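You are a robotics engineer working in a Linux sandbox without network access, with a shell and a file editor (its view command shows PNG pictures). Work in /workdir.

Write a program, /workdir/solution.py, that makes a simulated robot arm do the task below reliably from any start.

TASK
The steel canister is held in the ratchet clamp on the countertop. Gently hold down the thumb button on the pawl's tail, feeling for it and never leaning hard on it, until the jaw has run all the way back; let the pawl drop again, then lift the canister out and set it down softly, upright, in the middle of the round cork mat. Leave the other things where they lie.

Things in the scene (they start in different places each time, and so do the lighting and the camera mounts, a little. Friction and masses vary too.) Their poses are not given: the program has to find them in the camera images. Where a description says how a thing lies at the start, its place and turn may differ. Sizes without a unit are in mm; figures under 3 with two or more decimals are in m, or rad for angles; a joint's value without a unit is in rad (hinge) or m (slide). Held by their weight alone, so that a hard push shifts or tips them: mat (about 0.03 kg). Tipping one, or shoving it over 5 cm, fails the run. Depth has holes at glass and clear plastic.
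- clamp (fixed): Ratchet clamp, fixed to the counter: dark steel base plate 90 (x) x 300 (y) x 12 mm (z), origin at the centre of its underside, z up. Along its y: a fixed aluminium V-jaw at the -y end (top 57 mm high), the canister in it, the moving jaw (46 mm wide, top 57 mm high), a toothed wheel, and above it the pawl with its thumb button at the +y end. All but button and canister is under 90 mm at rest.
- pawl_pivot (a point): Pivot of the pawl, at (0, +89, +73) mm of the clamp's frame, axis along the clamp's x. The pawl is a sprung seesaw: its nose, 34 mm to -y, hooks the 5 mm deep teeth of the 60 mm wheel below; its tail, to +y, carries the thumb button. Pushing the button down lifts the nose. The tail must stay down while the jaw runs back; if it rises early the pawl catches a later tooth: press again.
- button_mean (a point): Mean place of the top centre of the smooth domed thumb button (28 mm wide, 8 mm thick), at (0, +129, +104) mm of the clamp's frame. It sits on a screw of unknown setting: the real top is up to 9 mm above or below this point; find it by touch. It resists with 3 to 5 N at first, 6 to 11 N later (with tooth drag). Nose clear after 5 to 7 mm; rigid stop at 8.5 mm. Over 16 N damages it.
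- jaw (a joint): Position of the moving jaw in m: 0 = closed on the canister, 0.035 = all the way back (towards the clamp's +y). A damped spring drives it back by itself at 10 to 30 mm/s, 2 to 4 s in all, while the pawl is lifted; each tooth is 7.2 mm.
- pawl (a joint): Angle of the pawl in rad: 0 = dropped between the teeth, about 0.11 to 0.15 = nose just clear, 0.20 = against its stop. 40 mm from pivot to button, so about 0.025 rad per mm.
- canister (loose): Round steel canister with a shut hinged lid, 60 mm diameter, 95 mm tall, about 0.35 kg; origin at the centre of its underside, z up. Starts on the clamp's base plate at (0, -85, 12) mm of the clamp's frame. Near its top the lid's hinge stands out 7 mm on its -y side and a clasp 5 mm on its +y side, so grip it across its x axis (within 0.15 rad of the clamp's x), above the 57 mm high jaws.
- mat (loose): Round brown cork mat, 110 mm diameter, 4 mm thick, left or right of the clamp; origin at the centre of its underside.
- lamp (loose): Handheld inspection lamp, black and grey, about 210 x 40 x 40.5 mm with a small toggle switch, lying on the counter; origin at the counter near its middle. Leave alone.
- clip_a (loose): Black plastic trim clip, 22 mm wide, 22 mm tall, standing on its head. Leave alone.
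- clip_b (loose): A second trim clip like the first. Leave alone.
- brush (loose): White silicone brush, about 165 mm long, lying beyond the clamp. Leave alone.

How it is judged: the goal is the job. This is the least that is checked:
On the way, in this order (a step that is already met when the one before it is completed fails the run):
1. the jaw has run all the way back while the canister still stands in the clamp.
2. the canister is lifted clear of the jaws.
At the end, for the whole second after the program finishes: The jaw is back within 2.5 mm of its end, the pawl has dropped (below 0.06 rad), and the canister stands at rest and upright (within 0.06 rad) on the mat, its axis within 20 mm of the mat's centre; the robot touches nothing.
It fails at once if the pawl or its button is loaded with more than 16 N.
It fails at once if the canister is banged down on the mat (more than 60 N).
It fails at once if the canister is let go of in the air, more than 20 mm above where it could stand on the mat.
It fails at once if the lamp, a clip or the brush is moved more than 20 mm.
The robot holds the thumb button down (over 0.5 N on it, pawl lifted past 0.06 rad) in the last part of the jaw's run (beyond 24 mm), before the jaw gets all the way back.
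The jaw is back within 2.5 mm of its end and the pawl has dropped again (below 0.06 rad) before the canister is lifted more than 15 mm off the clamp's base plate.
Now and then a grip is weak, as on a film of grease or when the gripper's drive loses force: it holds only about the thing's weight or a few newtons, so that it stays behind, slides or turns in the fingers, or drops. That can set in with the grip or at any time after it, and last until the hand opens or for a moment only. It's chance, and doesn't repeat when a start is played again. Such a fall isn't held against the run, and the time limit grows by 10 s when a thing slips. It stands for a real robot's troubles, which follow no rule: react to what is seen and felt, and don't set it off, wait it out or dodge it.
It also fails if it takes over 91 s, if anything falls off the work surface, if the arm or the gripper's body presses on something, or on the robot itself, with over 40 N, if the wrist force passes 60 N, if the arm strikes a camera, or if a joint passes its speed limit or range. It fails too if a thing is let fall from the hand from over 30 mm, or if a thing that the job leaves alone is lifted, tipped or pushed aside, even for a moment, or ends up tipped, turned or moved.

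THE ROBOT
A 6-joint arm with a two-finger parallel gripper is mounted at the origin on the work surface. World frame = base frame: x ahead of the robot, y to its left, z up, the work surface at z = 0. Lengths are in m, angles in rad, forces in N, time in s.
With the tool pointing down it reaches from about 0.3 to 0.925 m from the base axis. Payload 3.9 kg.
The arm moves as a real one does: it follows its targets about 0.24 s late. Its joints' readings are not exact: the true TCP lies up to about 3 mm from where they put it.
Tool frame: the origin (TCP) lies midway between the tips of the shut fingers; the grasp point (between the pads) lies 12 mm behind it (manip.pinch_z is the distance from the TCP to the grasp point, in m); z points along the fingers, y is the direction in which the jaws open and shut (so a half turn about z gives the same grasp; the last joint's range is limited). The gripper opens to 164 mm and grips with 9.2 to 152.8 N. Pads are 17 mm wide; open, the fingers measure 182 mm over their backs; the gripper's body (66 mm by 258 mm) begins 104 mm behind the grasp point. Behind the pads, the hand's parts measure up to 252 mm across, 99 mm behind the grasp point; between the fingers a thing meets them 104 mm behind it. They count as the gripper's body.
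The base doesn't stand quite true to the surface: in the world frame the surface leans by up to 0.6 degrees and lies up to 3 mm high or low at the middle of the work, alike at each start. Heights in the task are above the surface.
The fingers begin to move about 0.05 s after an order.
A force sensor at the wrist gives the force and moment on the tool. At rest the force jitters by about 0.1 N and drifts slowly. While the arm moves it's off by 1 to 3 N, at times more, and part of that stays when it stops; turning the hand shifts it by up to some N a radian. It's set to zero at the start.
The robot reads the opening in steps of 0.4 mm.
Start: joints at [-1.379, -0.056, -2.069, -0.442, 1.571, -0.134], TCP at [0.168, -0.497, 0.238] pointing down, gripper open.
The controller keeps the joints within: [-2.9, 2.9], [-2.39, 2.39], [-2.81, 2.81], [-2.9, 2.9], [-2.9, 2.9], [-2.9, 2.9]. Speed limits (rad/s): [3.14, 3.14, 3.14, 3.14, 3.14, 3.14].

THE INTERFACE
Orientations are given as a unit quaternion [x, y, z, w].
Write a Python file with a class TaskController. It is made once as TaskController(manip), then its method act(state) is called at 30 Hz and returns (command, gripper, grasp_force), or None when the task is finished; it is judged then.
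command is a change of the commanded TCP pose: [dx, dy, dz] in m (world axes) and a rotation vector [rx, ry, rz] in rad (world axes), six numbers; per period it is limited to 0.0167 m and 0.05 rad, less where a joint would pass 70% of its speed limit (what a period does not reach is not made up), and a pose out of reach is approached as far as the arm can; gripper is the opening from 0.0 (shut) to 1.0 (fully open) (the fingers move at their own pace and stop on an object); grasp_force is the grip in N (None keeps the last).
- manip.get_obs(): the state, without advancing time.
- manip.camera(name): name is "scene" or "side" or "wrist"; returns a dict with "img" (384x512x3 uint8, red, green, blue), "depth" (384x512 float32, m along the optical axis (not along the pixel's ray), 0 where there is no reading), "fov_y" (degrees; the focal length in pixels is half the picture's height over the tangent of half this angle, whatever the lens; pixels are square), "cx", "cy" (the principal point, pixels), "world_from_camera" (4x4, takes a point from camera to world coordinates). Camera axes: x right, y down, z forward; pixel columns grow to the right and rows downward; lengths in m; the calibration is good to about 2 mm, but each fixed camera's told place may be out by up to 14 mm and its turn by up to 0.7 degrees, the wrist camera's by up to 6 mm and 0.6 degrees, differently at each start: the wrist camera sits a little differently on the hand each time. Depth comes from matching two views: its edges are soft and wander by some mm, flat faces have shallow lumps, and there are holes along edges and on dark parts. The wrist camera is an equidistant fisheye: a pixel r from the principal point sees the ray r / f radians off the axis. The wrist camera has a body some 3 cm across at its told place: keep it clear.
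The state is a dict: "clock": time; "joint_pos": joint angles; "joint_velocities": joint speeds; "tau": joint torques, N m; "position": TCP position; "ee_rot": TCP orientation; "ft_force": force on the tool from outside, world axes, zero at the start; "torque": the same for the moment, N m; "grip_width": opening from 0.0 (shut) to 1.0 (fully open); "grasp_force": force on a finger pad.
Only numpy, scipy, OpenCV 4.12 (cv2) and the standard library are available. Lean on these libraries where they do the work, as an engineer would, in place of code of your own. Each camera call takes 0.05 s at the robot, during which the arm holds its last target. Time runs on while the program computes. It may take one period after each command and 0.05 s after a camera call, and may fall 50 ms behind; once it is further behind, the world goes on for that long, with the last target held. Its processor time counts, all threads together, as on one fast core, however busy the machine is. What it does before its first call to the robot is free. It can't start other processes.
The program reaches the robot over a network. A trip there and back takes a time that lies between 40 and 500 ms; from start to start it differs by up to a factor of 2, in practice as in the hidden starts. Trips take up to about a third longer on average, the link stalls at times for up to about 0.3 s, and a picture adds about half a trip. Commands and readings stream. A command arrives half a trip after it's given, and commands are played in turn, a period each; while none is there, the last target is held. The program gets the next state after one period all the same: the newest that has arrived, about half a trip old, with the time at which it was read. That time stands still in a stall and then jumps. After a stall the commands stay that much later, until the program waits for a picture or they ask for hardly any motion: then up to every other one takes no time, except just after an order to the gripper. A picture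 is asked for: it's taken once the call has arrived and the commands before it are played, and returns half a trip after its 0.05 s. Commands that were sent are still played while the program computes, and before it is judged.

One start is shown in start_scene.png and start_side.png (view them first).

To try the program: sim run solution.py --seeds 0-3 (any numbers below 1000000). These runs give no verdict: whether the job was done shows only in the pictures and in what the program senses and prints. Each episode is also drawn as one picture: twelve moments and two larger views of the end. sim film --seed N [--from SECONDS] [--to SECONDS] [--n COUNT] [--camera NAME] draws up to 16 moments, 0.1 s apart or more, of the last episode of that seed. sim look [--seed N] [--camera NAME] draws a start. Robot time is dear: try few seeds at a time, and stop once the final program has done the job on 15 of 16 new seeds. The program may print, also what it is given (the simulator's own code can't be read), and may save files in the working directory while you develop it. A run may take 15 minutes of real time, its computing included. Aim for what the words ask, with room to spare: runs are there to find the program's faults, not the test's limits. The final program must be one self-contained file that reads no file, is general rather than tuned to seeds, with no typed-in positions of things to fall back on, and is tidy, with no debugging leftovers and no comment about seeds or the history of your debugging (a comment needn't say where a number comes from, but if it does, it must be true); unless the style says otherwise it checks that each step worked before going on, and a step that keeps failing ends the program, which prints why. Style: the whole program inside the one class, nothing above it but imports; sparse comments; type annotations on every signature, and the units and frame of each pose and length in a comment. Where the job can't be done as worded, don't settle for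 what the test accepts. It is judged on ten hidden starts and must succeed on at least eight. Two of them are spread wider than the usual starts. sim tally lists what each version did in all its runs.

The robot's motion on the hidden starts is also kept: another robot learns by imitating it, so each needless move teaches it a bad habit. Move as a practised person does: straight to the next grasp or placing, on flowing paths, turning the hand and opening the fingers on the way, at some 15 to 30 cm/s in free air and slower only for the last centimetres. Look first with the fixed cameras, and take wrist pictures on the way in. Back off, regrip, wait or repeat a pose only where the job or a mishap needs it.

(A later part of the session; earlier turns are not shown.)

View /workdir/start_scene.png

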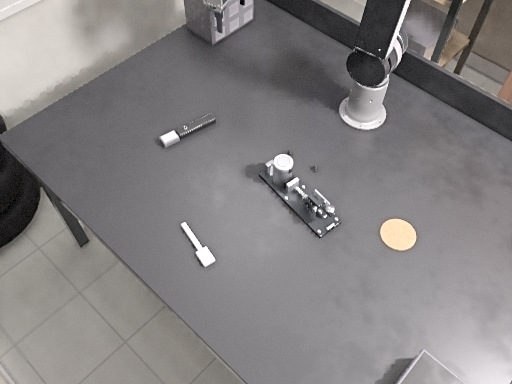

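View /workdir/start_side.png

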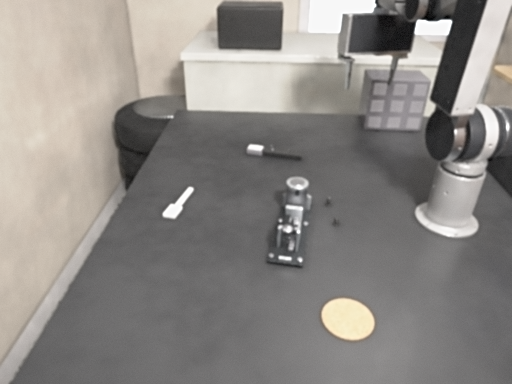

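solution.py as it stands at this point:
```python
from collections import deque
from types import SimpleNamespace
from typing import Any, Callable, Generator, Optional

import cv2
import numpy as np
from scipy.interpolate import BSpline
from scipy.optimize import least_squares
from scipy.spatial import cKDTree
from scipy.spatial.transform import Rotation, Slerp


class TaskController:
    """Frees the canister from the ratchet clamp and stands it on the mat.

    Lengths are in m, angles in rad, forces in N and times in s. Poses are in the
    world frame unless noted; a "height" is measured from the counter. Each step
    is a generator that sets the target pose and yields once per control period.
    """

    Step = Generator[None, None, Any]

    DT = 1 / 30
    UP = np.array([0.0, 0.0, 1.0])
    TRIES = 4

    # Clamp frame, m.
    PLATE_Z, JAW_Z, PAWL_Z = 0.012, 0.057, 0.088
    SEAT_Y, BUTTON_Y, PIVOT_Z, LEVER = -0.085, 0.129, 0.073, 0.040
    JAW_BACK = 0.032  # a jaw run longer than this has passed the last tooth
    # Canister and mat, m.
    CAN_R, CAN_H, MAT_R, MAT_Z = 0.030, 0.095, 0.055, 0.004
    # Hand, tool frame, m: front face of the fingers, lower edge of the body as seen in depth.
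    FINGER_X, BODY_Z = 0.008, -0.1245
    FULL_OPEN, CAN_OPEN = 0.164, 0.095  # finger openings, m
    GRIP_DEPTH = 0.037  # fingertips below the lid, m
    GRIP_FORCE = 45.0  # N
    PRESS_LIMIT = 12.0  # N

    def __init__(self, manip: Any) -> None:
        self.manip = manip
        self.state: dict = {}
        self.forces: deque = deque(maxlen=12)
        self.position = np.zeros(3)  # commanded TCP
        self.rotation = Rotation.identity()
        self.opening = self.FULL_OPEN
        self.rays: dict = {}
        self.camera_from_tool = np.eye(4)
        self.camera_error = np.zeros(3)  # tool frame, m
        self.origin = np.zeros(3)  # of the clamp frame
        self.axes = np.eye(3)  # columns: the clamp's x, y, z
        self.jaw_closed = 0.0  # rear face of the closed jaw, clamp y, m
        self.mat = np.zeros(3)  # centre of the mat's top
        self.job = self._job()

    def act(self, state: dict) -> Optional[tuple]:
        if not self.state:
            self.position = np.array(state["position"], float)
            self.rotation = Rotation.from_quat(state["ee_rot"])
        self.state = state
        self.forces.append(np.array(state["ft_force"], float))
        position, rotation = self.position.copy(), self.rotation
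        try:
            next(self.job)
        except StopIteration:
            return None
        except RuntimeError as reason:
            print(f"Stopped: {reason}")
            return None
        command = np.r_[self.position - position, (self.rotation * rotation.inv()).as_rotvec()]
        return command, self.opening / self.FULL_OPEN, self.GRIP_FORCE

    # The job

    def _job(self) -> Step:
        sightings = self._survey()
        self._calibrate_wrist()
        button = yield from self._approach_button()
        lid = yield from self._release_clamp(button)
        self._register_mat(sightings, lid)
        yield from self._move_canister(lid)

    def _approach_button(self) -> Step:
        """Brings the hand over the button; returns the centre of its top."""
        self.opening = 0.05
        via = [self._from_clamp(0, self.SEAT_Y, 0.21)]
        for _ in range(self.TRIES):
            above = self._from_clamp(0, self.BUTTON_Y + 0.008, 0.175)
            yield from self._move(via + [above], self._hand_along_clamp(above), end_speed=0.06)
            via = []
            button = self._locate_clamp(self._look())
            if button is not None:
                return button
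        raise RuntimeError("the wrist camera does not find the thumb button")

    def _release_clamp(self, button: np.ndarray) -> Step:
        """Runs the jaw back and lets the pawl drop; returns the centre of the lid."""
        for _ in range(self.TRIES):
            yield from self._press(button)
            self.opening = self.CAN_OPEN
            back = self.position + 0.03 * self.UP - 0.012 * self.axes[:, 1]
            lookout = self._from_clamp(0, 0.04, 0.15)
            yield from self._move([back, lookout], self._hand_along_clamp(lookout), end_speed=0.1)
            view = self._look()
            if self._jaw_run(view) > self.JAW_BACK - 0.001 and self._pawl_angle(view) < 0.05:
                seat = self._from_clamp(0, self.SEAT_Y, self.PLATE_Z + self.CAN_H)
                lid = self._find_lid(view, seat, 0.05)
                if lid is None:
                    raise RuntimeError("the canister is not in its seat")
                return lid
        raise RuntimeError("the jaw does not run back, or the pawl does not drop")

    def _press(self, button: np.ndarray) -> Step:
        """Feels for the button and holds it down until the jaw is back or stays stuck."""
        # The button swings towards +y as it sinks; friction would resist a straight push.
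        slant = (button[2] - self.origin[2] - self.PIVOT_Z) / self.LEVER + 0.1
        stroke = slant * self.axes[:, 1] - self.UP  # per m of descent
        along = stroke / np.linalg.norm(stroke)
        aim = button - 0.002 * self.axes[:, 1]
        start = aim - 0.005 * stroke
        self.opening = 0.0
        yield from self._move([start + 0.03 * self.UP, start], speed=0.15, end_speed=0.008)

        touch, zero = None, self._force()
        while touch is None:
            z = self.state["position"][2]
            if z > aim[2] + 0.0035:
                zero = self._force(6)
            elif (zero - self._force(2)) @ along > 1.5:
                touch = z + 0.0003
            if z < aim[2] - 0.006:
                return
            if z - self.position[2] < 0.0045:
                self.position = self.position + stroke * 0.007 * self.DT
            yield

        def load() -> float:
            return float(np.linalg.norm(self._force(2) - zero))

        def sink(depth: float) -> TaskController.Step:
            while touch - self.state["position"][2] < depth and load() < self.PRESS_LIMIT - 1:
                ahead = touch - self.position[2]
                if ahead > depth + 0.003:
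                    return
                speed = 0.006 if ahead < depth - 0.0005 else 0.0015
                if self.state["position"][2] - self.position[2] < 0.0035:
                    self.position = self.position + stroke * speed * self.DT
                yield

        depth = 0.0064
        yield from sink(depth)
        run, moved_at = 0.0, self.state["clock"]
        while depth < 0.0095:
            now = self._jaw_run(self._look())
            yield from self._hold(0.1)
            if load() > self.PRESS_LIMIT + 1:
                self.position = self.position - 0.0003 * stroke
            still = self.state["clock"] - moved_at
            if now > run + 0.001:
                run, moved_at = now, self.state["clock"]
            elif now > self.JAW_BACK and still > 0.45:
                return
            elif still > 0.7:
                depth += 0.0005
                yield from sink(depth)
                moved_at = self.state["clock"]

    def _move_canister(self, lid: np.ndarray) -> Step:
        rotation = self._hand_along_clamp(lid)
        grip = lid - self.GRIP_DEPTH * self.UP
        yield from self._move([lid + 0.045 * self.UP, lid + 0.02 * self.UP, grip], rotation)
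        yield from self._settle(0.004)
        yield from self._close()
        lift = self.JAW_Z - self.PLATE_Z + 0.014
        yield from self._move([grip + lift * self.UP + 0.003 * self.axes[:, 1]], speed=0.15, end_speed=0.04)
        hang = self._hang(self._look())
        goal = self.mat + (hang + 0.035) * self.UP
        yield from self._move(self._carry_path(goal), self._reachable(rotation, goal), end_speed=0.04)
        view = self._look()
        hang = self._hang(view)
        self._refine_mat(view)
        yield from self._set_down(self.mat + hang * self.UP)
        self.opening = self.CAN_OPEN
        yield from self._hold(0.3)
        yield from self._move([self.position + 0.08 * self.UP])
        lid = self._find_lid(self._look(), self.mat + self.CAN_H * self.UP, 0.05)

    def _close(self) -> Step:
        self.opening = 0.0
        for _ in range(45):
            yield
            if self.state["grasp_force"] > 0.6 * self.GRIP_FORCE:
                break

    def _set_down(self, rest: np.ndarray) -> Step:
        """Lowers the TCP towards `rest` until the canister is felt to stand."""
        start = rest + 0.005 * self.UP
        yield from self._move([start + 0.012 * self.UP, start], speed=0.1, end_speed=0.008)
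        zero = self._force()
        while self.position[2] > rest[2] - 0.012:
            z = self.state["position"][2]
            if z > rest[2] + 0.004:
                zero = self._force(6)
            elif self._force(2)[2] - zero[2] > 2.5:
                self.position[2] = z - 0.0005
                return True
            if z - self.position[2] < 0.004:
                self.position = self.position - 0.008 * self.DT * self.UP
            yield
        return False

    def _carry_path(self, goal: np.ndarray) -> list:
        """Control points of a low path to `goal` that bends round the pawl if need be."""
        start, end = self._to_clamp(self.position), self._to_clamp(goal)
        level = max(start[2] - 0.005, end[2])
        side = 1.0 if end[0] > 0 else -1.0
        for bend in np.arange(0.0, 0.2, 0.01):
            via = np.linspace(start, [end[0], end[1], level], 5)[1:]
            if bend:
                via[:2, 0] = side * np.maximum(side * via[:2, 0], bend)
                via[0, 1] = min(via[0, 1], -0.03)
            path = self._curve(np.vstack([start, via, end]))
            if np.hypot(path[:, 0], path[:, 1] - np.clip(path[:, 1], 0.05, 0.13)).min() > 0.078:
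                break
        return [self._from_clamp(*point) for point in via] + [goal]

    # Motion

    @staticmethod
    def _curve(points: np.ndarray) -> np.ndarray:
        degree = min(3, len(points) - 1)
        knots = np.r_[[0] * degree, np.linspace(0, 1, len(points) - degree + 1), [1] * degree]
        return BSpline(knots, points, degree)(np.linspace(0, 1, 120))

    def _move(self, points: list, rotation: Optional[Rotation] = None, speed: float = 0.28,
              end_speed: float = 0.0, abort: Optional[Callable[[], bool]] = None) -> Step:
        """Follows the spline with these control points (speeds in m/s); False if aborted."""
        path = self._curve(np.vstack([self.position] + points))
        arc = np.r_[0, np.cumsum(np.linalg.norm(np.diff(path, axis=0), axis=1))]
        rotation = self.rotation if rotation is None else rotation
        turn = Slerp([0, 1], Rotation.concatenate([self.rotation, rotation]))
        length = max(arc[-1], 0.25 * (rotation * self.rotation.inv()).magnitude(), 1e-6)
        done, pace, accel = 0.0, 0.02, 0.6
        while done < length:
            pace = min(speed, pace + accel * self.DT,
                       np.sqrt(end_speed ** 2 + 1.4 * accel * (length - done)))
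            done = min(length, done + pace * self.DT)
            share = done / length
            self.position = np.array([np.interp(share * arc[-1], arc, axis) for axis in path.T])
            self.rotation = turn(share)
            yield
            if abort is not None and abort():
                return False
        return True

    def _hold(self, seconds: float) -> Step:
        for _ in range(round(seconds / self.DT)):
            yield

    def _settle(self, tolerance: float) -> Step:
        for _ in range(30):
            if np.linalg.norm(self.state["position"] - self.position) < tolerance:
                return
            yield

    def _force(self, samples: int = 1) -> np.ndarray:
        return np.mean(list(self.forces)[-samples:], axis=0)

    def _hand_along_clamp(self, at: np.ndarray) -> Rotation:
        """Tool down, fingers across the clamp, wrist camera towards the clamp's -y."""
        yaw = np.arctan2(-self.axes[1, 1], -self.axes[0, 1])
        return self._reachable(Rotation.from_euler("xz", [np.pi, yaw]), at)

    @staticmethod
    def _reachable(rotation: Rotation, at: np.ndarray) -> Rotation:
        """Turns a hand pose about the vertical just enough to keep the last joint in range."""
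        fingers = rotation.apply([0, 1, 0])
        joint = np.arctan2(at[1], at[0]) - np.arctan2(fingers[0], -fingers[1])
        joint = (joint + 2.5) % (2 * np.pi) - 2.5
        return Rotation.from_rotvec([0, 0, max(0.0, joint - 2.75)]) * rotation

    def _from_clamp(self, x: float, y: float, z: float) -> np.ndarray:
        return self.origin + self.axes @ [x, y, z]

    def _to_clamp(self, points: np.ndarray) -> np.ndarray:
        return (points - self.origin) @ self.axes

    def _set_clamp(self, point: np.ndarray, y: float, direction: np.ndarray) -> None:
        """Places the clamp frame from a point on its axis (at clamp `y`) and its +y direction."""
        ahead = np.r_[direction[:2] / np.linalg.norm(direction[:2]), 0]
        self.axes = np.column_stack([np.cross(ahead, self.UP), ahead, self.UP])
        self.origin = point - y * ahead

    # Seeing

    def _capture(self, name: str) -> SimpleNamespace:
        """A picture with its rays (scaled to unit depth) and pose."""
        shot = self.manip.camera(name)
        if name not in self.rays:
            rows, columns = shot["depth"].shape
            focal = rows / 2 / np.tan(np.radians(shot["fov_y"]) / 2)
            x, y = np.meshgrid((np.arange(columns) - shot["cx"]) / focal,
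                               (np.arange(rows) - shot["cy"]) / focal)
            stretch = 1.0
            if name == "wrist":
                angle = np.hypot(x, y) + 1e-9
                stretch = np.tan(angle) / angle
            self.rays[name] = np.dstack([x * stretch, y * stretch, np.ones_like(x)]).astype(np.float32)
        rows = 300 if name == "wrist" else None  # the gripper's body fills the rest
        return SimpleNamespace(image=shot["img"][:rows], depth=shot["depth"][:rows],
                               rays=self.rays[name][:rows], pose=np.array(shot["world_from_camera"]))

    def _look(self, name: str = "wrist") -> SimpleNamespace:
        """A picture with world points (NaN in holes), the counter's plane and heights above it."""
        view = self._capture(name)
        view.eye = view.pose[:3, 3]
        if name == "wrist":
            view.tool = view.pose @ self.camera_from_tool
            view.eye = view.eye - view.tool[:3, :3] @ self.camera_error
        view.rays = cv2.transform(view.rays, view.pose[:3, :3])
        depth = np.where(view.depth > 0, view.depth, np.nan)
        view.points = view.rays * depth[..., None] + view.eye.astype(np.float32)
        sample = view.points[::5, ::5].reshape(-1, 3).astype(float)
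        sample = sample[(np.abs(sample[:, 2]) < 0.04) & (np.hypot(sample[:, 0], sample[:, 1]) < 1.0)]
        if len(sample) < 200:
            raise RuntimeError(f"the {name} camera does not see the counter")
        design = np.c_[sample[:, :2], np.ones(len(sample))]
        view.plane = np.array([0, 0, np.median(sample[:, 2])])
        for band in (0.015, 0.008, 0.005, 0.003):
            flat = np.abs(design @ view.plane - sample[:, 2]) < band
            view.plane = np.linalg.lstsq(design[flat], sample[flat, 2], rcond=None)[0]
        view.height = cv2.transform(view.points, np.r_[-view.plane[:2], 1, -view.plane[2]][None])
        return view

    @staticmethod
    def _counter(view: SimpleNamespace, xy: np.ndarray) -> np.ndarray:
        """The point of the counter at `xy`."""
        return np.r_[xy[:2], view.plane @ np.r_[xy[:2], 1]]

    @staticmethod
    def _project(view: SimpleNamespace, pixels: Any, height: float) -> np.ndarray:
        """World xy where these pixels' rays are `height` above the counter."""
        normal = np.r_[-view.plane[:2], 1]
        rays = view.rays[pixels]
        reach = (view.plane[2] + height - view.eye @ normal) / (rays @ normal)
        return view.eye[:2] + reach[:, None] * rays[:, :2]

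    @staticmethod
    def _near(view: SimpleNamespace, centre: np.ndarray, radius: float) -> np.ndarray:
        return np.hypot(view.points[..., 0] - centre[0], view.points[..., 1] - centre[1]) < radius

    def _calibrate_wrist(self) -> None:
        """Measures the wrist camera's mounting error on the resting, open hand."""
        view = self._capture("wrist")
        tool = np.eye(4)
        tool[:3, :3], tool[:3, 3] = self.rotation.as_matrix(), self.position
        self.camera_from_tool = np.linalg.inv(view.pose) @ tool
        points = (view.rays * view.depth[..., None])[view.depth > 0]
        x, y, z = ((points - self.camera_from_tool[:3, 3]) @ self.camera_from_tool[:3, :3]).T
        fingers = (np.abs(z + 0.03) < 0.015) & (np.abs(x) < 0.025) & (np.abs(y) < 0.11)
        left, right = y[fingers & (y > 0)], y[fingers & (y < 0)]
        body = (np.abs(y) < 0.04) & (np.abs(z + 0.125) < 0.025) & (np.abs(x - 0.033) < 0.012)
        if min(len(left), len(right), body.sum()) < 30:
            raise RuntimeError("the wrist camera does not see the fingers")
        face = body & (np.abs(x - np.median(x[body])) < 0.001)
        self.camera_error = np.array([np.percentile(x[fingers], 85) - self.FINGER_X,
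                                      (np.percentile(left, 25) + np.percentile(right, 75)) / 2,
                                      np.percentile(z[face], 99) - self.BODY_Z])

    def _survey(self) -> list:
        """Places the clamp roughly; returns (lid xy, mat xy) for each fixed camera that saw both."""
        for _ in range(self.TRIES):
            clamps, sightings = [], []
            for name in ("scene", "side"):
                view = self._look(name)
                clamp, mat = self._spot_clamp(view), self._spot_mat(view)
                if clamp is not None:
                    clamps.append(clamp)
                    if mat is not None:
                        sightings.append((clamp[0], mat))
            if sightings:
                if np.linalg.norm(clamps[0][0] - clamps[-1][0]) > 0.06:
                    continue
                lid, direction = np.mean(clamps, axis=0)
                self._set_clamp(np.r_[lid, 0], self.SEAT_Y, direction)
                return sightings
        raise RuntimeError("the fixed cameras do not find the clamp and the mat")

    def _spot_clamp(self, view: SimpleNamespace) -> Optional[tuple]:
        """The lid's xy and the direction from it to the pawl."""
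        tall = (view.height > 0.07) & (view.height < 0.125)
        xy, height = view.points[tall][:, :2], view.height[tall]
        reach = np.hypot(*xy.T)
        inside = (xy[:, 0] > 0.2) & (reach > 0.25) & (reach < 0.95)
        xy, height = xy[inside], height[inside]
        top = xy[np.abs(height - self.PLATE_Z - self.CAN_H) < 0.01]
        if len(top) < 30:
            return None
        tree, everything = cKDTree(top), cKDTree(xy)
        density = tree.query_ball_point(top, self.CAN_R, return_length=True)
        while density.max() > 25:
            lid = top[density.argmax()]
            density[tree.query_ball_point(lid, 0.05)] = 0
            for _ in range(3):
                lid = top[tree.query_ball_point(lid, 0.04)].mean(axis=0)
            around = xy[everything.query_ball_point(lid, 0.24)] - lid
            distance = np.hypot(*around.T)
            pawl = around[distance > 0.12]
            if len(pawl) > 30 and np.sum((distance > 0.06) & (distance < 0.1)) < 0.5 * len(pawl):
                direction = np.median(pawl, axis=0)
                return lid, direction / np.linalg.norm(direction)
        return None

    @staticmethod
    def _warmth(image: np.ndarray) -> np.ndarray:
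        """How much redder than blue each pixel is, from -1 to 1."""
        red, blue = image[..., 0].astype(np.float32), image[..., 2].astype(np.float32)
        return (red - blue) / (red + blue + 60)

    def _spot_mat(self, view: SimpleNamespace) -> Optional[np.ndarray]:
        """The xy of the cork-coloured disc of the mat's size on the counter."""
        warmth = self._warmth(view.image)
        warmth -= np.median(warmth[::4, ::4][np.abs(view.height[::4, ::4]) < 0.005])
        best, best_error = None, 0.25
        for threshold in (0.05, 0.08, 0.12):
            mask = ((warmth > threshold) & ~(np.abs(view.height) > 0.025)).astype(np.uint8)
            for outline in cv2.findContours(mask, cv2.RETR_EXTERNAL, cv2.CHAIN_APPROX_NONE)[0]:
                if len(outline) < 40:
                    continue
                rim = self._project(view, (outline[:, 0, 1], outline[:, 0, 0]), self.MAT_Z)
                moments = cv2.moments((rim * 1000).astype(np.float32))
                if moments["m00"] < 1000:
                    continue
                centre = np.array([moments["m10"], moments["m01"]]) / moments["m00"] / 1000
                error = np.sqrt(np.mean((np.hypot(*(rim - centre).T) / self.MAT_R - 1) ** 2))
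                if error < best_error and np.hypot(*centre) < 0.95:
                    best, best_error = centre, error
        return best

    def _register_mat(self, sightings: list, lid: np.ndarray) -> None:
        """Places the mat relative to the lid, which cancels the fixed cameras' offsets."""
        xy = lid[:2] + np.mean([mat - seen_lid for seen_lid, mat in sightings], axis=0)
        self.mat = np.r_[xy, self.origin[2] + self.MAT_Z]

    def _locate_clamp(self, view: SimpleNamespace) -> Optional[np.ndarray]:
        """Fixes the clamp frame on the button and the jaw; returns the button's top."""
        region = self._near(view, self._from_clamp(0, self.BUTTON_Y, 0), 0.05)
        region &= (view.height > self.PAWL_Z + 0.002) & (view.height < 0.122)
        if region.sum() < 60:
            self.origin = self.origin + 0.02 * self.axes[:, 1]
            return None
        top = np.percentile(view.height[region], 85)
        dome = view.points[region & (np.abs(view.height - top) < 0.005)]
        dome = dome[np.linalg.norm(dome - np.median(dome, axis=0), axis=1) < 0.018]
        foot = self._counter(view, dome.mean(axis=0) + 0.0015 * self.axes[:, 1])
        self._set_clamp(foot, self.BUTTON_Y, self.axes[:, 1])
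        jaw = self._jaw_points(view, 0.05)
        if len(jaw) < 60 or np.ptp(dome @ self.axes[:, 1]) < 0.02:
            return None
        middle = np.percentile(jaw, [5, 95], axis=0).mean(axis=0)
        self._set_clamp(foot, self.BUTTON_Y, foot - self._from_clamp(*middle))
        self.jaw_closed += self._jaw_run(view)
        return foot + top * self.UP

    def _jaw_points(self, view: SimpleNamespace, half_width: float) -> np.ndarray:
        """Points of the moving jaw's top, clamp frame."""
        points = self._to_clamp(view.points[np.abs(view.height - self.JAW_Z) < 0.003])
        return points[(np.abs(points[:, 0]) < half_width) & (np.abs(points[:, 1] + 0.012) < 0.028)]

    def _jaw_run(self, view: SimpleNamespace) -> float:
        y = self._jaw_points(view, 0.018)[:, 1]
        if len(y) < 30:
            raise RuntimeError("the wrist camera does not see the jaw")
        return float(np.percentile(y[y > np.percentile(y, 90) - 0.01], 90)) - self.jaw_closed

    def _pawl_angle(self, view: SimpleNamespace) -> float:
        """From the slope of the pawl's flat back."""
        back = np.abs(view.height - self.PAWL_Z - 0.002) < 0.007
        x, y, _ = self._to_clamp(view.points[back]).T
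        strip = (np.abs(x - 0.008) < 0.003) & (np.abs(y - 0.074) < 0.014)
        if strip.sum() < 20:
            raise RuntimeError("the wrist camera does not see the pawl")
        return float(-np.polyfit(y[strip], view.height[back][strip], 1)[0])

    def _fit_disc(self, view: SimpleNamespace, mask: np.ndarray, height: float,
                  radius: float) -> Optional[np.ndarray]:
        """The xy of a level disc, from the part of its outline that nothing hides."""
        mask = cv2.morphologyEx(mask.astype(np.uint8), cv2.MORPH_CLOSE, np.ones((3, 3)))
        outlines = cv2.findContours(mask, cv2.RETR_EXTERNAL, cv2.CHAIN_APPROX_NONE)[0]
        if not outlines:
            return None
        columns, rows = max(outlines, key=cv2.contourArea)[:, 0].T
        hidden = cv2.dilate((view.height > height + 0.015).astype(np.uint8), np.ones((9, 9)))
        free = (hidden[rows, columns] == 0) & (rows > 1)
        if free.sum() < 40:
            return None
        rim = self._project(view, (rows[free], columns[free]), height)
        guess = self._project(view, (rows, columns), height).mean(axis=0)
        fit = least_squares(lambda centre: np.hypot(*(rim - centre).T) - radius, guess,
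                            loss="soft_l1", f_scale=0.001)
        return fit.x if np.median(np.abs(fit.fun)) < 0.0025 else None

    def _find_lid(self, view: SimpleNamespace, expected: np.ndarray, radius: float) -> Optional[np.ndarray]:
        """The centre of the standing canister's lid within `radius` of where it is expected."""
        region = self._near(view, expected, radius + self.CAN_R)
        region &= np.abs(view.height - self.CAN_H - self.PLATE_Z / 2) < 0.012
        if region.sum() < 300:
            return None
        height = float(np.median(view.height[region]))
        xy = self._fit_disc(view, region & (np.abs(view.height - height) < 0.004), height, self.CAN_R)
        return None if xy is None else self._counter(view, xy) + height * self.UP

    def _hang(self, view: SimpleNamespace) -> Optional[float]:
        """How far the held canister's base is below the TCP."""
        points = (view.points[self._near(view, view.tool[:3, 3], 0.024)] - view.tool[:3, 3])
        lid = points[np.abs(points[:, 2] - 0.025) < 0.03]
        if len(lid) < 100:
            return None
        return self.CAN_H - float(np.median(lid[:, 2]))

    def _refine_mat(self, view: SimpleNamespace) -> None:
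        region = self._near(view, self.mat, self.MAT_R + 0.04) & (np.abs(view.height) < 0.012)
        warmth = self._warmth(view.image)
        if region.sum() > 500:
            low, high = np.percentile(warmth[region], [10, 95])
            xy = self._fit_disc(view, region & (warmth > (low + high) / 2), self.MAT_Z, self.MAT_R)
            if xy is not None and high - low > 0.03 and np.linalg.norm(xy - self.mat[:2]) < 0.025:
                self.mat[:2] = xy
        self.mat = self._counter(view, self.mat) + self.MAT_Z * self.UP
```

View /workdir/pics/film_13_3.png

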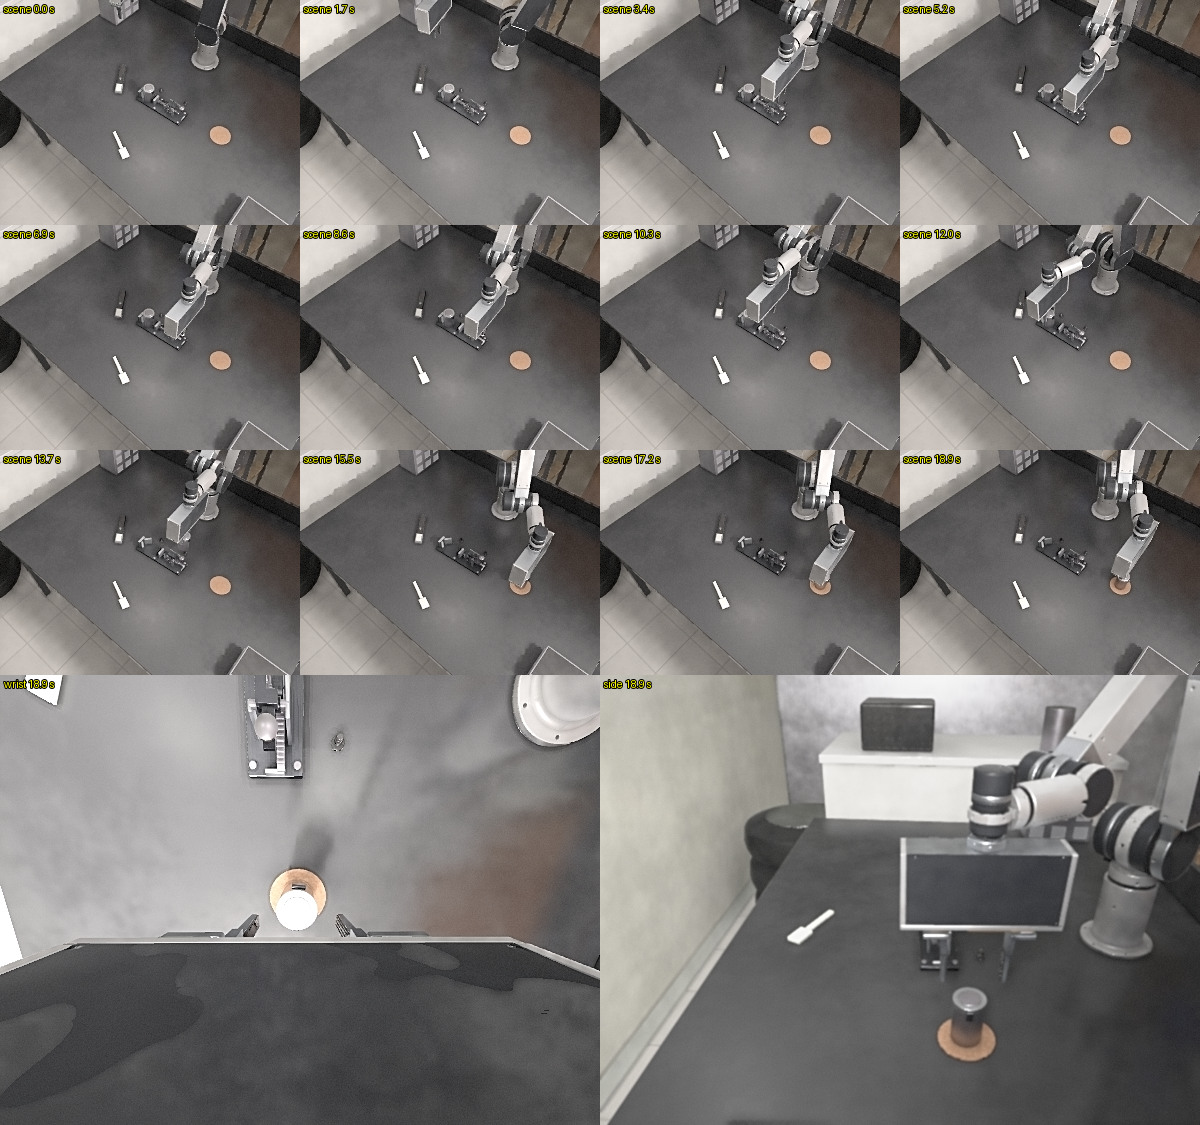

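```bash
cd /workdir; python3 - <<'E'
s=open('solution.py').read()
def rep(a,b,new):
    global s
    i=s.index(a); j=s.index(b,i); s=s[:i]+new+s[j:]
s=s.replace("GRIP_FORCE = 45.0  # N\n    PRESS_LIMIT = 12.0  # N","GRIP_FORCE = 25.0  # N")
s=s.replace("""            self.opening = self.CAN_OPEN
            back = self.position + 0.03 * self.UP - 0.012 * self.axes[:, 1]""","""            back = self.position + 0.035 * self.UP - 0.012 * self.axes[:, 1]""")
s=s.replace("""self._hand_along_clamp(lookout), end_speed=0.1)""","""self._hand_along_clamp(lookout),
                                  end_speed=0.1, opening=self.CAN_OPEN)""")
rep("    def _press(","    # Motion",'''    def _press(self, button: np.ndarray) -> Step:
        """Feels for the button and holds it down until the jaw is back or stays stuck."""
        # The button swings towards +y as it sinks; friction would resist a straight push.
        slant = (button[2] - self.origin[2] - self.PIVOT_Z) / self.LEVER + 0.1
        stroke = slant * self.axes[:, 1] - self.UP  # travel per m of descent
        aim = button - 0.002 * self.axes[:, 1]
        start = aim - 0.0045 * stroke
        self.opening = 0.0
        yield from self._move([start + 0.03 * self.UP, start], speed=0.2, end_speed=0.008)
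        touch, zero = yield from self._feel(aim[2], stroke, 1.5)
        if touch is None:
            return
        depth, run = 0.0066, 0.0
        while depth < 0.009:
            yield from self._sink(stroke, touch, depth, zero)
            moved_at = self.state["clock"]
            while self.state["clock"] - moved_at < 0.7:
                now = self._jaw_run(self._look())
                yield from self._hold(0.07)
                if np.linalg.norm(self._force(2) - zero) > 13.0:
                    self.position = self.position - 0.0003 * stroke
                if now > run + 0.001:
                    run, moved_at = now, self.state["clock"]
                elif now > self.JAW_BACK and self.state["clock"] - moved_at > 0.35:
                    return
            depth += 0.0005

    def _sink(self, stroke: np.ndarray, touch: float, depth: float, zero: np.ndarray) -> Step:
        """Pushes the button to `depth` below TCP z `touch`, or until it resists too much."""
        for _ in range(150):
            sunk, ordered = touch - self.state["position"][2], touch - self.position[2]
            load = np.linalg.norm(self._force(2) - zero)
            if load > (12.5 if sunk < 0.007 else 9.5):
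                self.position = self.position - 0.0003 * stroke
                return
            if sunk > depth or ordered > depth + 0.0025:
                return
            if ordered - sunk < 0.0035:
                speed = 0.006 if ordered < depth - 0.0003 and load < 9.0 else 0.0015
                self.position = self.position + stroke * speed * self.DT
            yield

    def _move_canister(self, lid: np.ndarray) -> Step:
        """Brings the canister to the mat, gripping it anew if it slips or stands off centre."""
        rotation = self._hand_along_clamp(lid)
        for _ in range(self.TRIES + 1):
            spot = yield from self._deliver(lid, rotation)
            view, lid = yield from self._let_go(spot)
            self._refine_mat(view)
            if np.linalg.norm(lid[:2] - self.mat[:2]) < 0.012:
                return
            print("The canister is not in the middle of the mat: gripping it again.")
            rotation = self._regrip_rotation(view, lid)
        raise RuntimeError("the canister keeps slipping or missing the mat")

    def _deliver(self, lid: np.ndarray, rotation: Rotation) -> Step:
        """Grips, carries and sets down; returns the point over which the canister was left."""
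        grip, base = lid - self.GRIP_DEPTH * self.UP, lid - self.CAN_H * self.UP
        yield from self._move([lid + 0.045 * self.UP, lid + 0.02 * self.UP, grip], rotation)
        if not (yield from self._settle(0.003)) or not (yield from self._close()):
            return lid
        on_mat = np.linalg.norm(lid[:2] - self.mat[:2]) < self.MAT_R
        clear = self.mat[2] + 0.02 if on_mat else self.origin[2] + self.JAW_Z + 0.014
        lifted = grip + (clear - base[2]) * self.UP + 0.003 * self.axes[:, 1]
        if not (yield from self._move([lifted], speed=0.15, end_speed=0.04, abort=self._hand_empty)):
            return lid
        hang = self._hang(self._look())
        if hang is None:
            return lid
        if hang > self.CAN_H - self.GRIP_DEPTH + 0.004 or self._grip_weak():
            yield from self._set_down(base + hang * self.UP)
            return lid
        goal = self.mat + (hang + (0.02 if on_mat else 0.035)) * self.UP
        arrived = yield from self._move(self._carry_path(goal), self._reachable(rotation, goal),
                                        end_speed=0.04, abort=self._hand_empty)
        if not arrived:
            return np.array(self.state["position"])
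        view = self._look()
        hang = self._hang(view)
        if hang is not None:
            self._refine_mat(view)
            yield from self._set_down(self.mat + hang * self.UP)
        return self.mat

    def _close(self) -> Step:
        """Shuts the fingers; True if they hold something as wide as the canister firmly."""
        self.opening = 0.0
        for _ in range(36):
            yield
            if self._hand_empty():
                break
            if not self._grip_weak():
                return self.state["grip_width"] * self.FULL_OPEN < 2 * self.CAN_R + 0.015
        return False

    def _hand_empty(self) -> bool:
        return self.state["grip_width"] * self.FULL_OPEN < 2 * self.CAN_R - 0.008

    def _grip_weak(self) -> bool:
        return self.state["grasp_force"] < 0.6 * self.GRIP_FORCE

    def _set_down(self, rest: np.ndarray) -> Step:
        """Lowers the TCP towards `rest` until the canister is felt to stand."""
        start = rest + 0.0045 * self.UP
        carried = self._force(6)[2]

        def landed() -> bool:
            return self._force(2)[2] - carried > 7.0 or self._hand_empty()

        touch = self.state["position"][2]
        over = np.r_[start[:2], (start[2] + self.position[2]) / 2]
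        if (yield from self._move([over, start], speed=0.1, end_speed=0.008, abort=landed)):
            touch, _ = yield from self._feel(rest[2], -self.UP, 2.0)
        if touch is not None:
            self.position[2] = self.state["position"][2] - 0.0005
        elif self._hang(self._look()) is not None and not self._grip_weak():
            raise RuntimeError("the canister meets nothing to stand on")

    def _let_go(self, spot: np.ndarray) -> Step:
        """Opens and rises; returns a picture and the lid of the canister, last known at `spot`."""
        was_holding = not self._hand_empty()
        self.opening = self.CAN_OPEN
        if was_holding:
            yield from self._hold(0.2)
        above = np.r_[self.position[:2], max(self.position[2], self.origin[2] + 0.15)]
        if np.linalg.norm(above[:2] - spot[:2]) < 0.02:
            yield from self._move([above])
            view = self._look()
            lid = self._find_lid(view, spot, 0.03)
            if lid is not None:
                return view, lid
        for _ in range(2):
            lookout = np.r_[spot[:2], self.origin[2] + 0.22] - self.rotation.apply([0.06, 0, 0])
            yield from self._move([np.r_[self.position[:2], lookout[2]], lookout],
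                                  self._reachable(self.rotation, lookout))
            yield from self._settle(0.01)
            view = self._look()
            lid = self._find_lid(view, spot, 0.2)
            if lid is not None:
                return view, lid
        raise RuntimeError("the canister has fallen over or is out of sight")

    def _regrip_rotation(self, view: SimpleNamespace, lid: np.ndarray) -> Rotation:
        """A hand pose whose fingers miss the hinge, the clasp and whatever stands near."""
        if np.linalg.norm(self._to_clamp(lid)[:2] - [0, self.SEAT_Y]) < 0.02:
            return self._hand_along_clamp(lid)
        points = view.points[self._near(view, lid, 0.08)] - lid
        points = points[(points[:, 2] > -self.GRIP_DEPTH - 0.008) & (points[:, 2] < 0.02)]
        outside = np.hypot(points[:, 0], points[:, 1]) > self.CAN_R + 0.003
        best, best_cost = self.rotation, np.inf
        for turn in np.arange(-1.6, 1.61, 0.1):
            rotation = self._reachable(Rotation.from_rotvec([0, 0, turn]) * self.rotation, lid)
            x, y, _ = rotation.inv().apply(points[outside]).T
            cost = np.sum((np.abs(x) < 0.02) & (np.abs(y) < self.CAN_OPEN / 2 + 0.015)) + 20 * abs(turn)
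            if cost < best_cost:
                best, best_cost = rotation, cost
        return best

    def _carry_path(self, goal: np.ndarray) -> list:
        """Control points of a low path to `goal` that bends round the pawl if need be."""
        start, end = self._to_clamp(self.position), self._to_clamp(goal)
        over = np.r_[end[:2], max(start[2] - 0.005, end[2])]
        sideways = np.cross(self.UP, over - start)
        sideways /= np.linalg.norm(sideways) + 1e-9

        def clearance(path: np.ndarray) -> float:
            return np.hypot(path[:, 0], path[:, 1] - np.clip(path[:, 1], 0.05, 0.13)).min()

        wanted = min(0.078, clearance(np.vstack([start, end])) - 0.003)
        for bend in sorted(np.arange(-0.25, 0.251, 0.01), key=abs):
            via = start + np.outer([0.25, 0.6, 1], over - start) + np.outer([bend, bend, 0], sideways)
            if clearance(self._curve(np.vstack([start, via, end]))) > wanted:
                return [self._from_clamp(*point) for point in via] + [goal]
        rise = 0.09 * self.UP
        return [self.position + rise] * 3 + [goal + rise + 0.03 * self.UP] * 2 + [goal]

''')
s=s.replace("""              end_speed: float = 0.0, abort: Optional[Callable[[], bool]] = None) -> Step:
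        \"\"\"Follows the spline with these control points (speeds in m/s); False if aborted.\"\"\"""","""              end_speed: float = 0.0, opening: Optional[float] = None,
              abort: Optional[Callable[[], bool]] = None) -> Step:
        \"\"\"Follows the spline with these control points (speeds in m/s); False if aborted.

        The fingers go to `opening` from halfway on.
        \"\"\"""")
s=s.replace("""            self.rotation = turn(share)
""","""            self.rotation = turn(share)
            if opening is not None and share > 0.5:
                self.opening = opening
""")
rep("    def _hold(","    def _force(",'''    def _feel(self, expected: float, stroke: np.ndarray, threshold: float) -> Step:
        """Creeps along `stroke` (per m of descent) until pushed back by `threshold`.

        Returns the TCP z of the touch, which is `expected`, or None, and the force before it.
        """
        along = stroke / np.linalg.norm(stroke)
        zero = self._force(6)
        for _ in range(150):
            z = self.state["position"][2]
            near = z < expected + 0.0035
            if (zero - self._force(2)) @ along > (threshold if near else threshold + 3.0):
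                return z + 0.0003, zero
            if not near:
                zero = np.mean(list(self.forces)[-8:-2], axis=0)
            if z < expected - 0.006:
                break
            # The target never leads by much, so a late reading cannot build up force.
            if z - self.position[2] < 0.004:
                self.position = self.position + stroke * 0.007 * self.DT
            yield
        return None, zero

    def _hold(self, seconds: float) -> Step:
        for _ in range(round(seconds / self.DT)):
            yield

    def _settle(self, tolerance: float) -> Step:
        """Waits for the TCP to come within `tolerance` of its target; False if it does not."""
        for _ in range(45):
            if np.linalg.norm(self.state["position"] - self.position) < tolerance:
                return True
            yield
        return False

''')
rep("    def _find_lid(","    def _refine_mat(",'''    def _find_lid(self, view: SimpleNamespace, expected: np.ndarray, radius: float) -> Optional[np.ndarray]:
        """The centre of the standing canister's lid within `radius` of where it is expected."""
        region = self._near(view, expected, radius + self.CAN_R)
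        region &= np.abs(view.height - self.CAN_H - self.PLATE_Z / 2) < 0.011
        _, labels, stats, _ = cv2.connectedComponentsWithStats(region.astype(np.uint8))
        areas = stats[1:, cv2.CC_STAT_AREA]
        if not len(areas) or areas.max() < 700:
            return None
        region = labels == areas.argmax() + 1
        height = float(np.median(view.height[region]))
        level = region & (np.abs(view.height - height) < 0.003)
        if level.sum() < 0.75 * region.sum():
            return None
        xy = self._fit_disc(view, level, height, self.CAN_R)
        return None if xy is None else self._counter(view, xy) + height * self.UP

    def _hang(self, view: SimpleNamespace) -> Optional[float]:
        """How far the canister's lowest point is below the TCP; None if it is not in the hand."""
        tcp = view.tool[:3, 3]
        points = view.points[self._near(view, tcp, 0.024)] - tcp
        lid = points[np.abs(points[:, 2] - 0.025) < 0.028]
        if len(lid) < 100 or self._hand_empty():
            return None
        lid = lid[np.abs(lid[:, 2] - np.median(lid[:, 2])) < 0.006]
        plane = np.linalg.lstsq(np.c_[lid[:, :2], np.ones(len(lid))], lid[:, 2], rcond=None)[0]
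        tilt = max(0.0, np.hypot(*plane[:2]) - 0.04)
        return float(self.CAN_H - np.median(lid[:, 2]) + self.CAN_R * tilt)

''')
open('solution.py','w').write(s)
E
sed -i "s/^QUIET=()/QUIET=('_spot_clamp','_spot_mat')/" dbg_tail.py
cat solution.py dbg_tail.py > dbg.py; sim run dbg.py --seeds 5-10
```

```text
seed 5: ran (19.12 s)
  peaks (forces smoothed over 0.04 s; joint_speed as a share of its limit): {'wrist_N': 14.17, 'joint_speed': 0.25}
  printed:
    0.00 _calibrate_wrist None [4.  3.6 1.4]
    3.55 _jaw_run -32.8 pawl -0.027 F [ 1.3 -0.7  0.1]
    3.55 _locate_clamp [590.8  89.6  93.3] 
    7.44 _jaw_run 16.7 pawl 0.162 F [ 0.8 -2.2  4.9]
    7.69 _jaw_run 21.5 pawl 0.166 F [ 0.7 -2.1  4.7]
    7.92 _jaw_run 25.6 pawl 0.172 F [ 0.9 -2.3  4.8]
    8.17 _jaw_run 29.0 pawl 0.170 F [ 0.9 -2.2  4.9]
    8.41 _jaw_run 33.1 pawl 0.173 F [ 0.9 -2.2  4.8]
    8.68 _jaw_run 35.9 pawl 0.170 F [ 1.  -2.2  4.9]
    8.92 _jaw_run 35.9 pawl 0.169 F [ 0.9 -2.2  4.9]
    9.17 _jaw_run 35.9 pawl 0.174 F [ 0.8 -2.   5. ]
    10.14 _jaw_run 34.0 pawl -0.015 F [1.  0.4 1.2]
    10.14 _find_lid [ 558.5 -122.   105.6] 
    10.14 _register_mat None [453.5 276.7  -0.7]
    12.75 _hang 58.3 
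    14.87 _hang 58.3 
    14.87 _refine_mat None [455.2 284.3  -2.1]
    17.58 _find_lid [456.4 283.5  94.1] 
    17.58 _refine_mat None [455.5 287.   -2.1]
    tag 11785_5667
seed 6: ran (19.47 s)
  peaks (forces smoothed over 0.04 s; joint_speed as a share of its limit): {'wrist_N': 12.07, 'joint_speed': 0.25}
  printed:
    0.00 _calibrate_wrist None [-1.   3.8 -5. ]
    3.59 _jaw_run -31.8 pawl 0.020 F [-0.3 -0.2  0.6]
    3.59 _locate_clamp [566.  130.  103.3] 
    7.31 _jaw_run 13.5 pawl 0.153 F [ 0.9 -1.1  4.9]
    7.55 _jaw_run 17.9 pawl 0.160 F [ 1.1 -1.5  4.8]
    7.78 _jaw_run 22.3 pawl 0.169 F [ 1.2 -1.1  5. ]
    8.02 _jaw_run 26.1 pawl 0.174 F [ 1.1 -1.2  5. ]
    8.24 _jaw_run 30.3 pawl 0.175 F [ 1.1 -1.3  5.1]
    8.47 _jaw_run 33.5 pawl 0.169 F [ 1.1 -1.3  4.8]
    8.70 _jaw_run 34.6 pawl 0.169 F [ 1.3 -1.3  5.1]
    8.93 _jaw_run 34.3 pawl 0.164 F [ 1.1 -1.2  5.1]
    9.16 _jaw_run 34.4 pawl 0.171 F [ 1.2 -1.3  4.9]
    10.08 _jaw_run 33.2 pawl 0.005 F [-0.7  1.   2. ]
    10.08 _find_lid [547.7 -83.6 105.5] 
    10.08 _register_mat None [ 4.242e+02  3.607e+02 -1.000e-01]
    12.72 _hang 57.8 
    15.13 _hang 57.8 
    15.13 _refine_mat None [422.7 366.9  -2. ]
    17.83 _find_lid [423.8 366.8  93.9] 
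    17.83 _refine_mat None [424.5 368.4  -2. ]
    tag 11719_5749
seed 7: ran (18.38 s)
  peaks (forces smoothed over 0.04 s; joint_speed as a share of its limit): {'wrist_N': 11.13, 'joint_speed': 0.24}
  printed:
    0.00 _calibrate_wrist None [-1.1  0.7 -2.3]
    3.64 _jaw_run -32.5 pawl -0.022 F [ 0.7  1.4 -1.2]
    3.64 _locate_clamp [642.8  97.2 104.6] 
    7.08 _jaw_run 13.6 pawl 0.161 F [ 0.8 -1.9  4.4]
    7.33 _jaw_run 18.4 pawl 0.162 F [ 0.8 -1.6  4.4]
    7.54 _jaw_run 22.0 pawl 0.173 F [ 0.8 -1.9  4.7]
    7.78 _jaw_run 26.1 pawl 0.168 F [ 0.9 -1.8  4.4]
    8.02 _jaw_run 30.2 pawl 0.176 F [ 0.7 -1.7  4.7]
    8.25 _jaw_run 34.2 pawl 0.169 F [ 0.8 -1.9  4.5]
    8.47 _jaw_run 35.1 pawl 0.170 F [ 0.3 -2.1  4.5]
    8.69 _jaw_run 34.8 pawl 0.172 F [ 0.  -2.2  4.5]
    9.62 _jaw_run 33.6 pawl 0.020 F [-0.4  1.1  1.2]
    9.62 _find_lid [ 603.3 -114.   104.4] 
    9.62 _register_mat None [ 520.  -418.7   -0.9]
    12.22 _hang 57.1 
    14.18 _hang 57.2 
    14.18 _refine_mat None [ 518.8 -415.4    3. ]
    16.82 _find_lid [ 520. -417.   99.] 
    16.82 _refine_mat None [ 518.6 -415.2    3. ]
    tag 11605_5631
seed 8: ran (19.5 s)
  peaks (forces smoothed over 0.04 s; joint_speed as a share of its limit): {'wrist_N': 19.61, 'joint_speed': 0.23}
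  printed:
    0.00 _calibrate_wrist None [-1.6  0.3 -2.2]
    3.38 _jaw_run -31.4 pawl -0.009 F [ 1.4  0.3 -0.2]
    3.38 _locate_clamp [480.3  78.8  95. ] 
    7.46 _jaw_run 15.8 pawl 0.164 F [ 1.3 -1.5  4.8]
    7.72 _jaw_run 20.4 pawl 0.171 F [ 1.2 -1.2  4.9]
    7.99 _jaw_run 25.3 pawl 0.178 F [ 1.6 -1.3  5.2]
    8.25 _jaw_run 29.8 pawl 0.164 F [ 1.6 -1.6  5. ]
    8.53 _jaw_run 34.0 pawl 0.187 F [ 1.7 -1.5  5. ]
    8.78 _jaw_run 34.9 pawl 0.171 F [ 1.5 -1.6  5. ]
    9.04 _jaw_run 34.8 pawl 0.172 F [ 1.6 -1.5  5.2]
    10.05 _jaw_run 32.8 pawl 0.008 F [ 0.8  1.3 -0.2]
    10.05 _find_lid [ 523.6 -130.4  106.2] 
    10.05 _register_mat None [406.6 205.2   0.7]
    12.97 _hang 58.4 
    15.03 _hang 58.4 
    15.03 _refine_mat None [407.3 213.9  -0.5]
    17.85 _find_lid [408.6 212.6  95.6] 
    17.85 _refine_mat None [ 4.070e+02  2.137e+02 -4.000e-01]
    tag 12063_5777
seed 9: ran (19.14 s)
  peaks (forces smoothed over 0.04 s; joint_speed as a share of its limit): {'wrist_N': 16.0, 'joint_speed': 0.2}
  printed:
    0.00 _calibrate_wrist None [ 0.6  4.5 -3. ]
    3.48 _jaw_run -31.8 pawl -0.021 F [-1.4  0.3 -1.7]
    3.48 _locate_clamp [636.   39.2  94.9] 
    7.49 _jaw_run 14.2 pawl 0.163 F [ 1.2 -1.4  4.5]
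    7.71 _jaw_run 17.9 pawl 0.169 F [ 1.7 -1.3  4.7]
    7.91 _jaw_run 21.3 pawl 0.165 F [ 1.6 -1.5  4.5]
    8.11 _jaw_run 25.2 pawl 0.163 F [ 1.6 -1.5  4.7]
    8.30 _jaw_run 28.7 pawl 0.171 F [ 1.7 -1.5  4.5]
    8.52 _jaw_run 31.4 pawl 0.175 F [ 1.6 -1.5  4.7]
    8.72 _jaw_run 35.1 pawl 0.162 F [ 1.6 -1.4  4.7]
    8.93 _jaw_run 35.3 pawl 0.162 F [ 1.6 -1.5  4.7]
    9.14 _jaw_run 35.2 pawl 0.159 F [ 1.5 -1.5  4.8]
    10.07 _jaw_run 33.5 pawl -0.012 F [-1.2 -0.3  0.4]
    10.07 _find_lid [ 678.6 -169.4  107.5] 
    10.07 _register_mat None [501.8 270.1   1.3]
    12.60 _hang 59.8 
    14.97 _hang 59.8 
    14.97 _refine_mat None [502.4 273.2  -0.8]
    17.62 _find_lid [503.6 272.   95. ] 
    17.62 _refine_mat None [ 5.018e+02  2.741e+02 -5.000e-01]
    tag 11710_5851
seed 10: ran (18.96 s)
  peaks (forces smoothed over 0.04 s; joint_speed as a share of its limit): {'wrist_N': 10.42, 'joint_speed': 0.26}
  printed:
    0.00 _calibrate_wrist None [-3.5 -1.9  1.5]
    3.42 _jaw_run -32.0 pawl -0.007 F [-0.   1.1 -0.2]
    3.42 _locate_clamp [573.   19.7  99.6] 
    7.34 _jaw_run 15.7 pawl 0.148 F [ 0.9 -0.9  5.1]
    7.62 _jaw_run 20.8 pawl 0.141 F [ 0.6 -1.   5.2]
    7.91 _jaw_run 25.6 pawl 0.164 F [ 0.8 -1.2  5.2]
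    8.18 _jaw_run 30.5 pawl 0.152 F [ 0.8 -0.9  5.3]
    8.46 _jaw_run 34.4 pawl 0.156 F [ 0.9 -1.1  5.2]
    8.72 _jaw_run 35.4 pawl 0.159 F [ 0.7 -1.2  5.3]
    8.99 _jaw_run 35.4 pawl 0.167 F [ 0.6 -1.1  5.3]
    9.27 _jaw_run 35.4 pawl 0.146 F [ 0.7 -1.2  5.3]
    10.28 _jaw_run 32.6 pawl -0.009 F [-0.9 -0.2  1.2]
    10.28 _find_lid [ 522.3 -188.   106.6] 
    10.28 _register_mat None [ 453.8 -398.     1.2]
    12.96 _hang 58.3 
    14.59 _hang 58.3 
    14.59 _refine_mat None [ 460.4 -397.5    3.9]
    17.38 _find_lid [ 462.2 -398.8   99.6] 
    17.38 _refine_mat None [ 460.7 -397.4    4. ]
    tag 11714_5860
seed 5 drawn, picture: /workdir/pics/film_19_5.png
seed 6 drawn, picture: /workdir/pics/film_19_6.png
seed 7 drawn, picture: /workdir/pics/film_19_7.png
seed 8 drawn, picture: /workdir/pics/film_19_8.png
seed 9 drawn, picture: /workdir/pics/film_19_9.png
seed 10 drawn, picture: /workdir/pics/film_19_10.png
6 run
```

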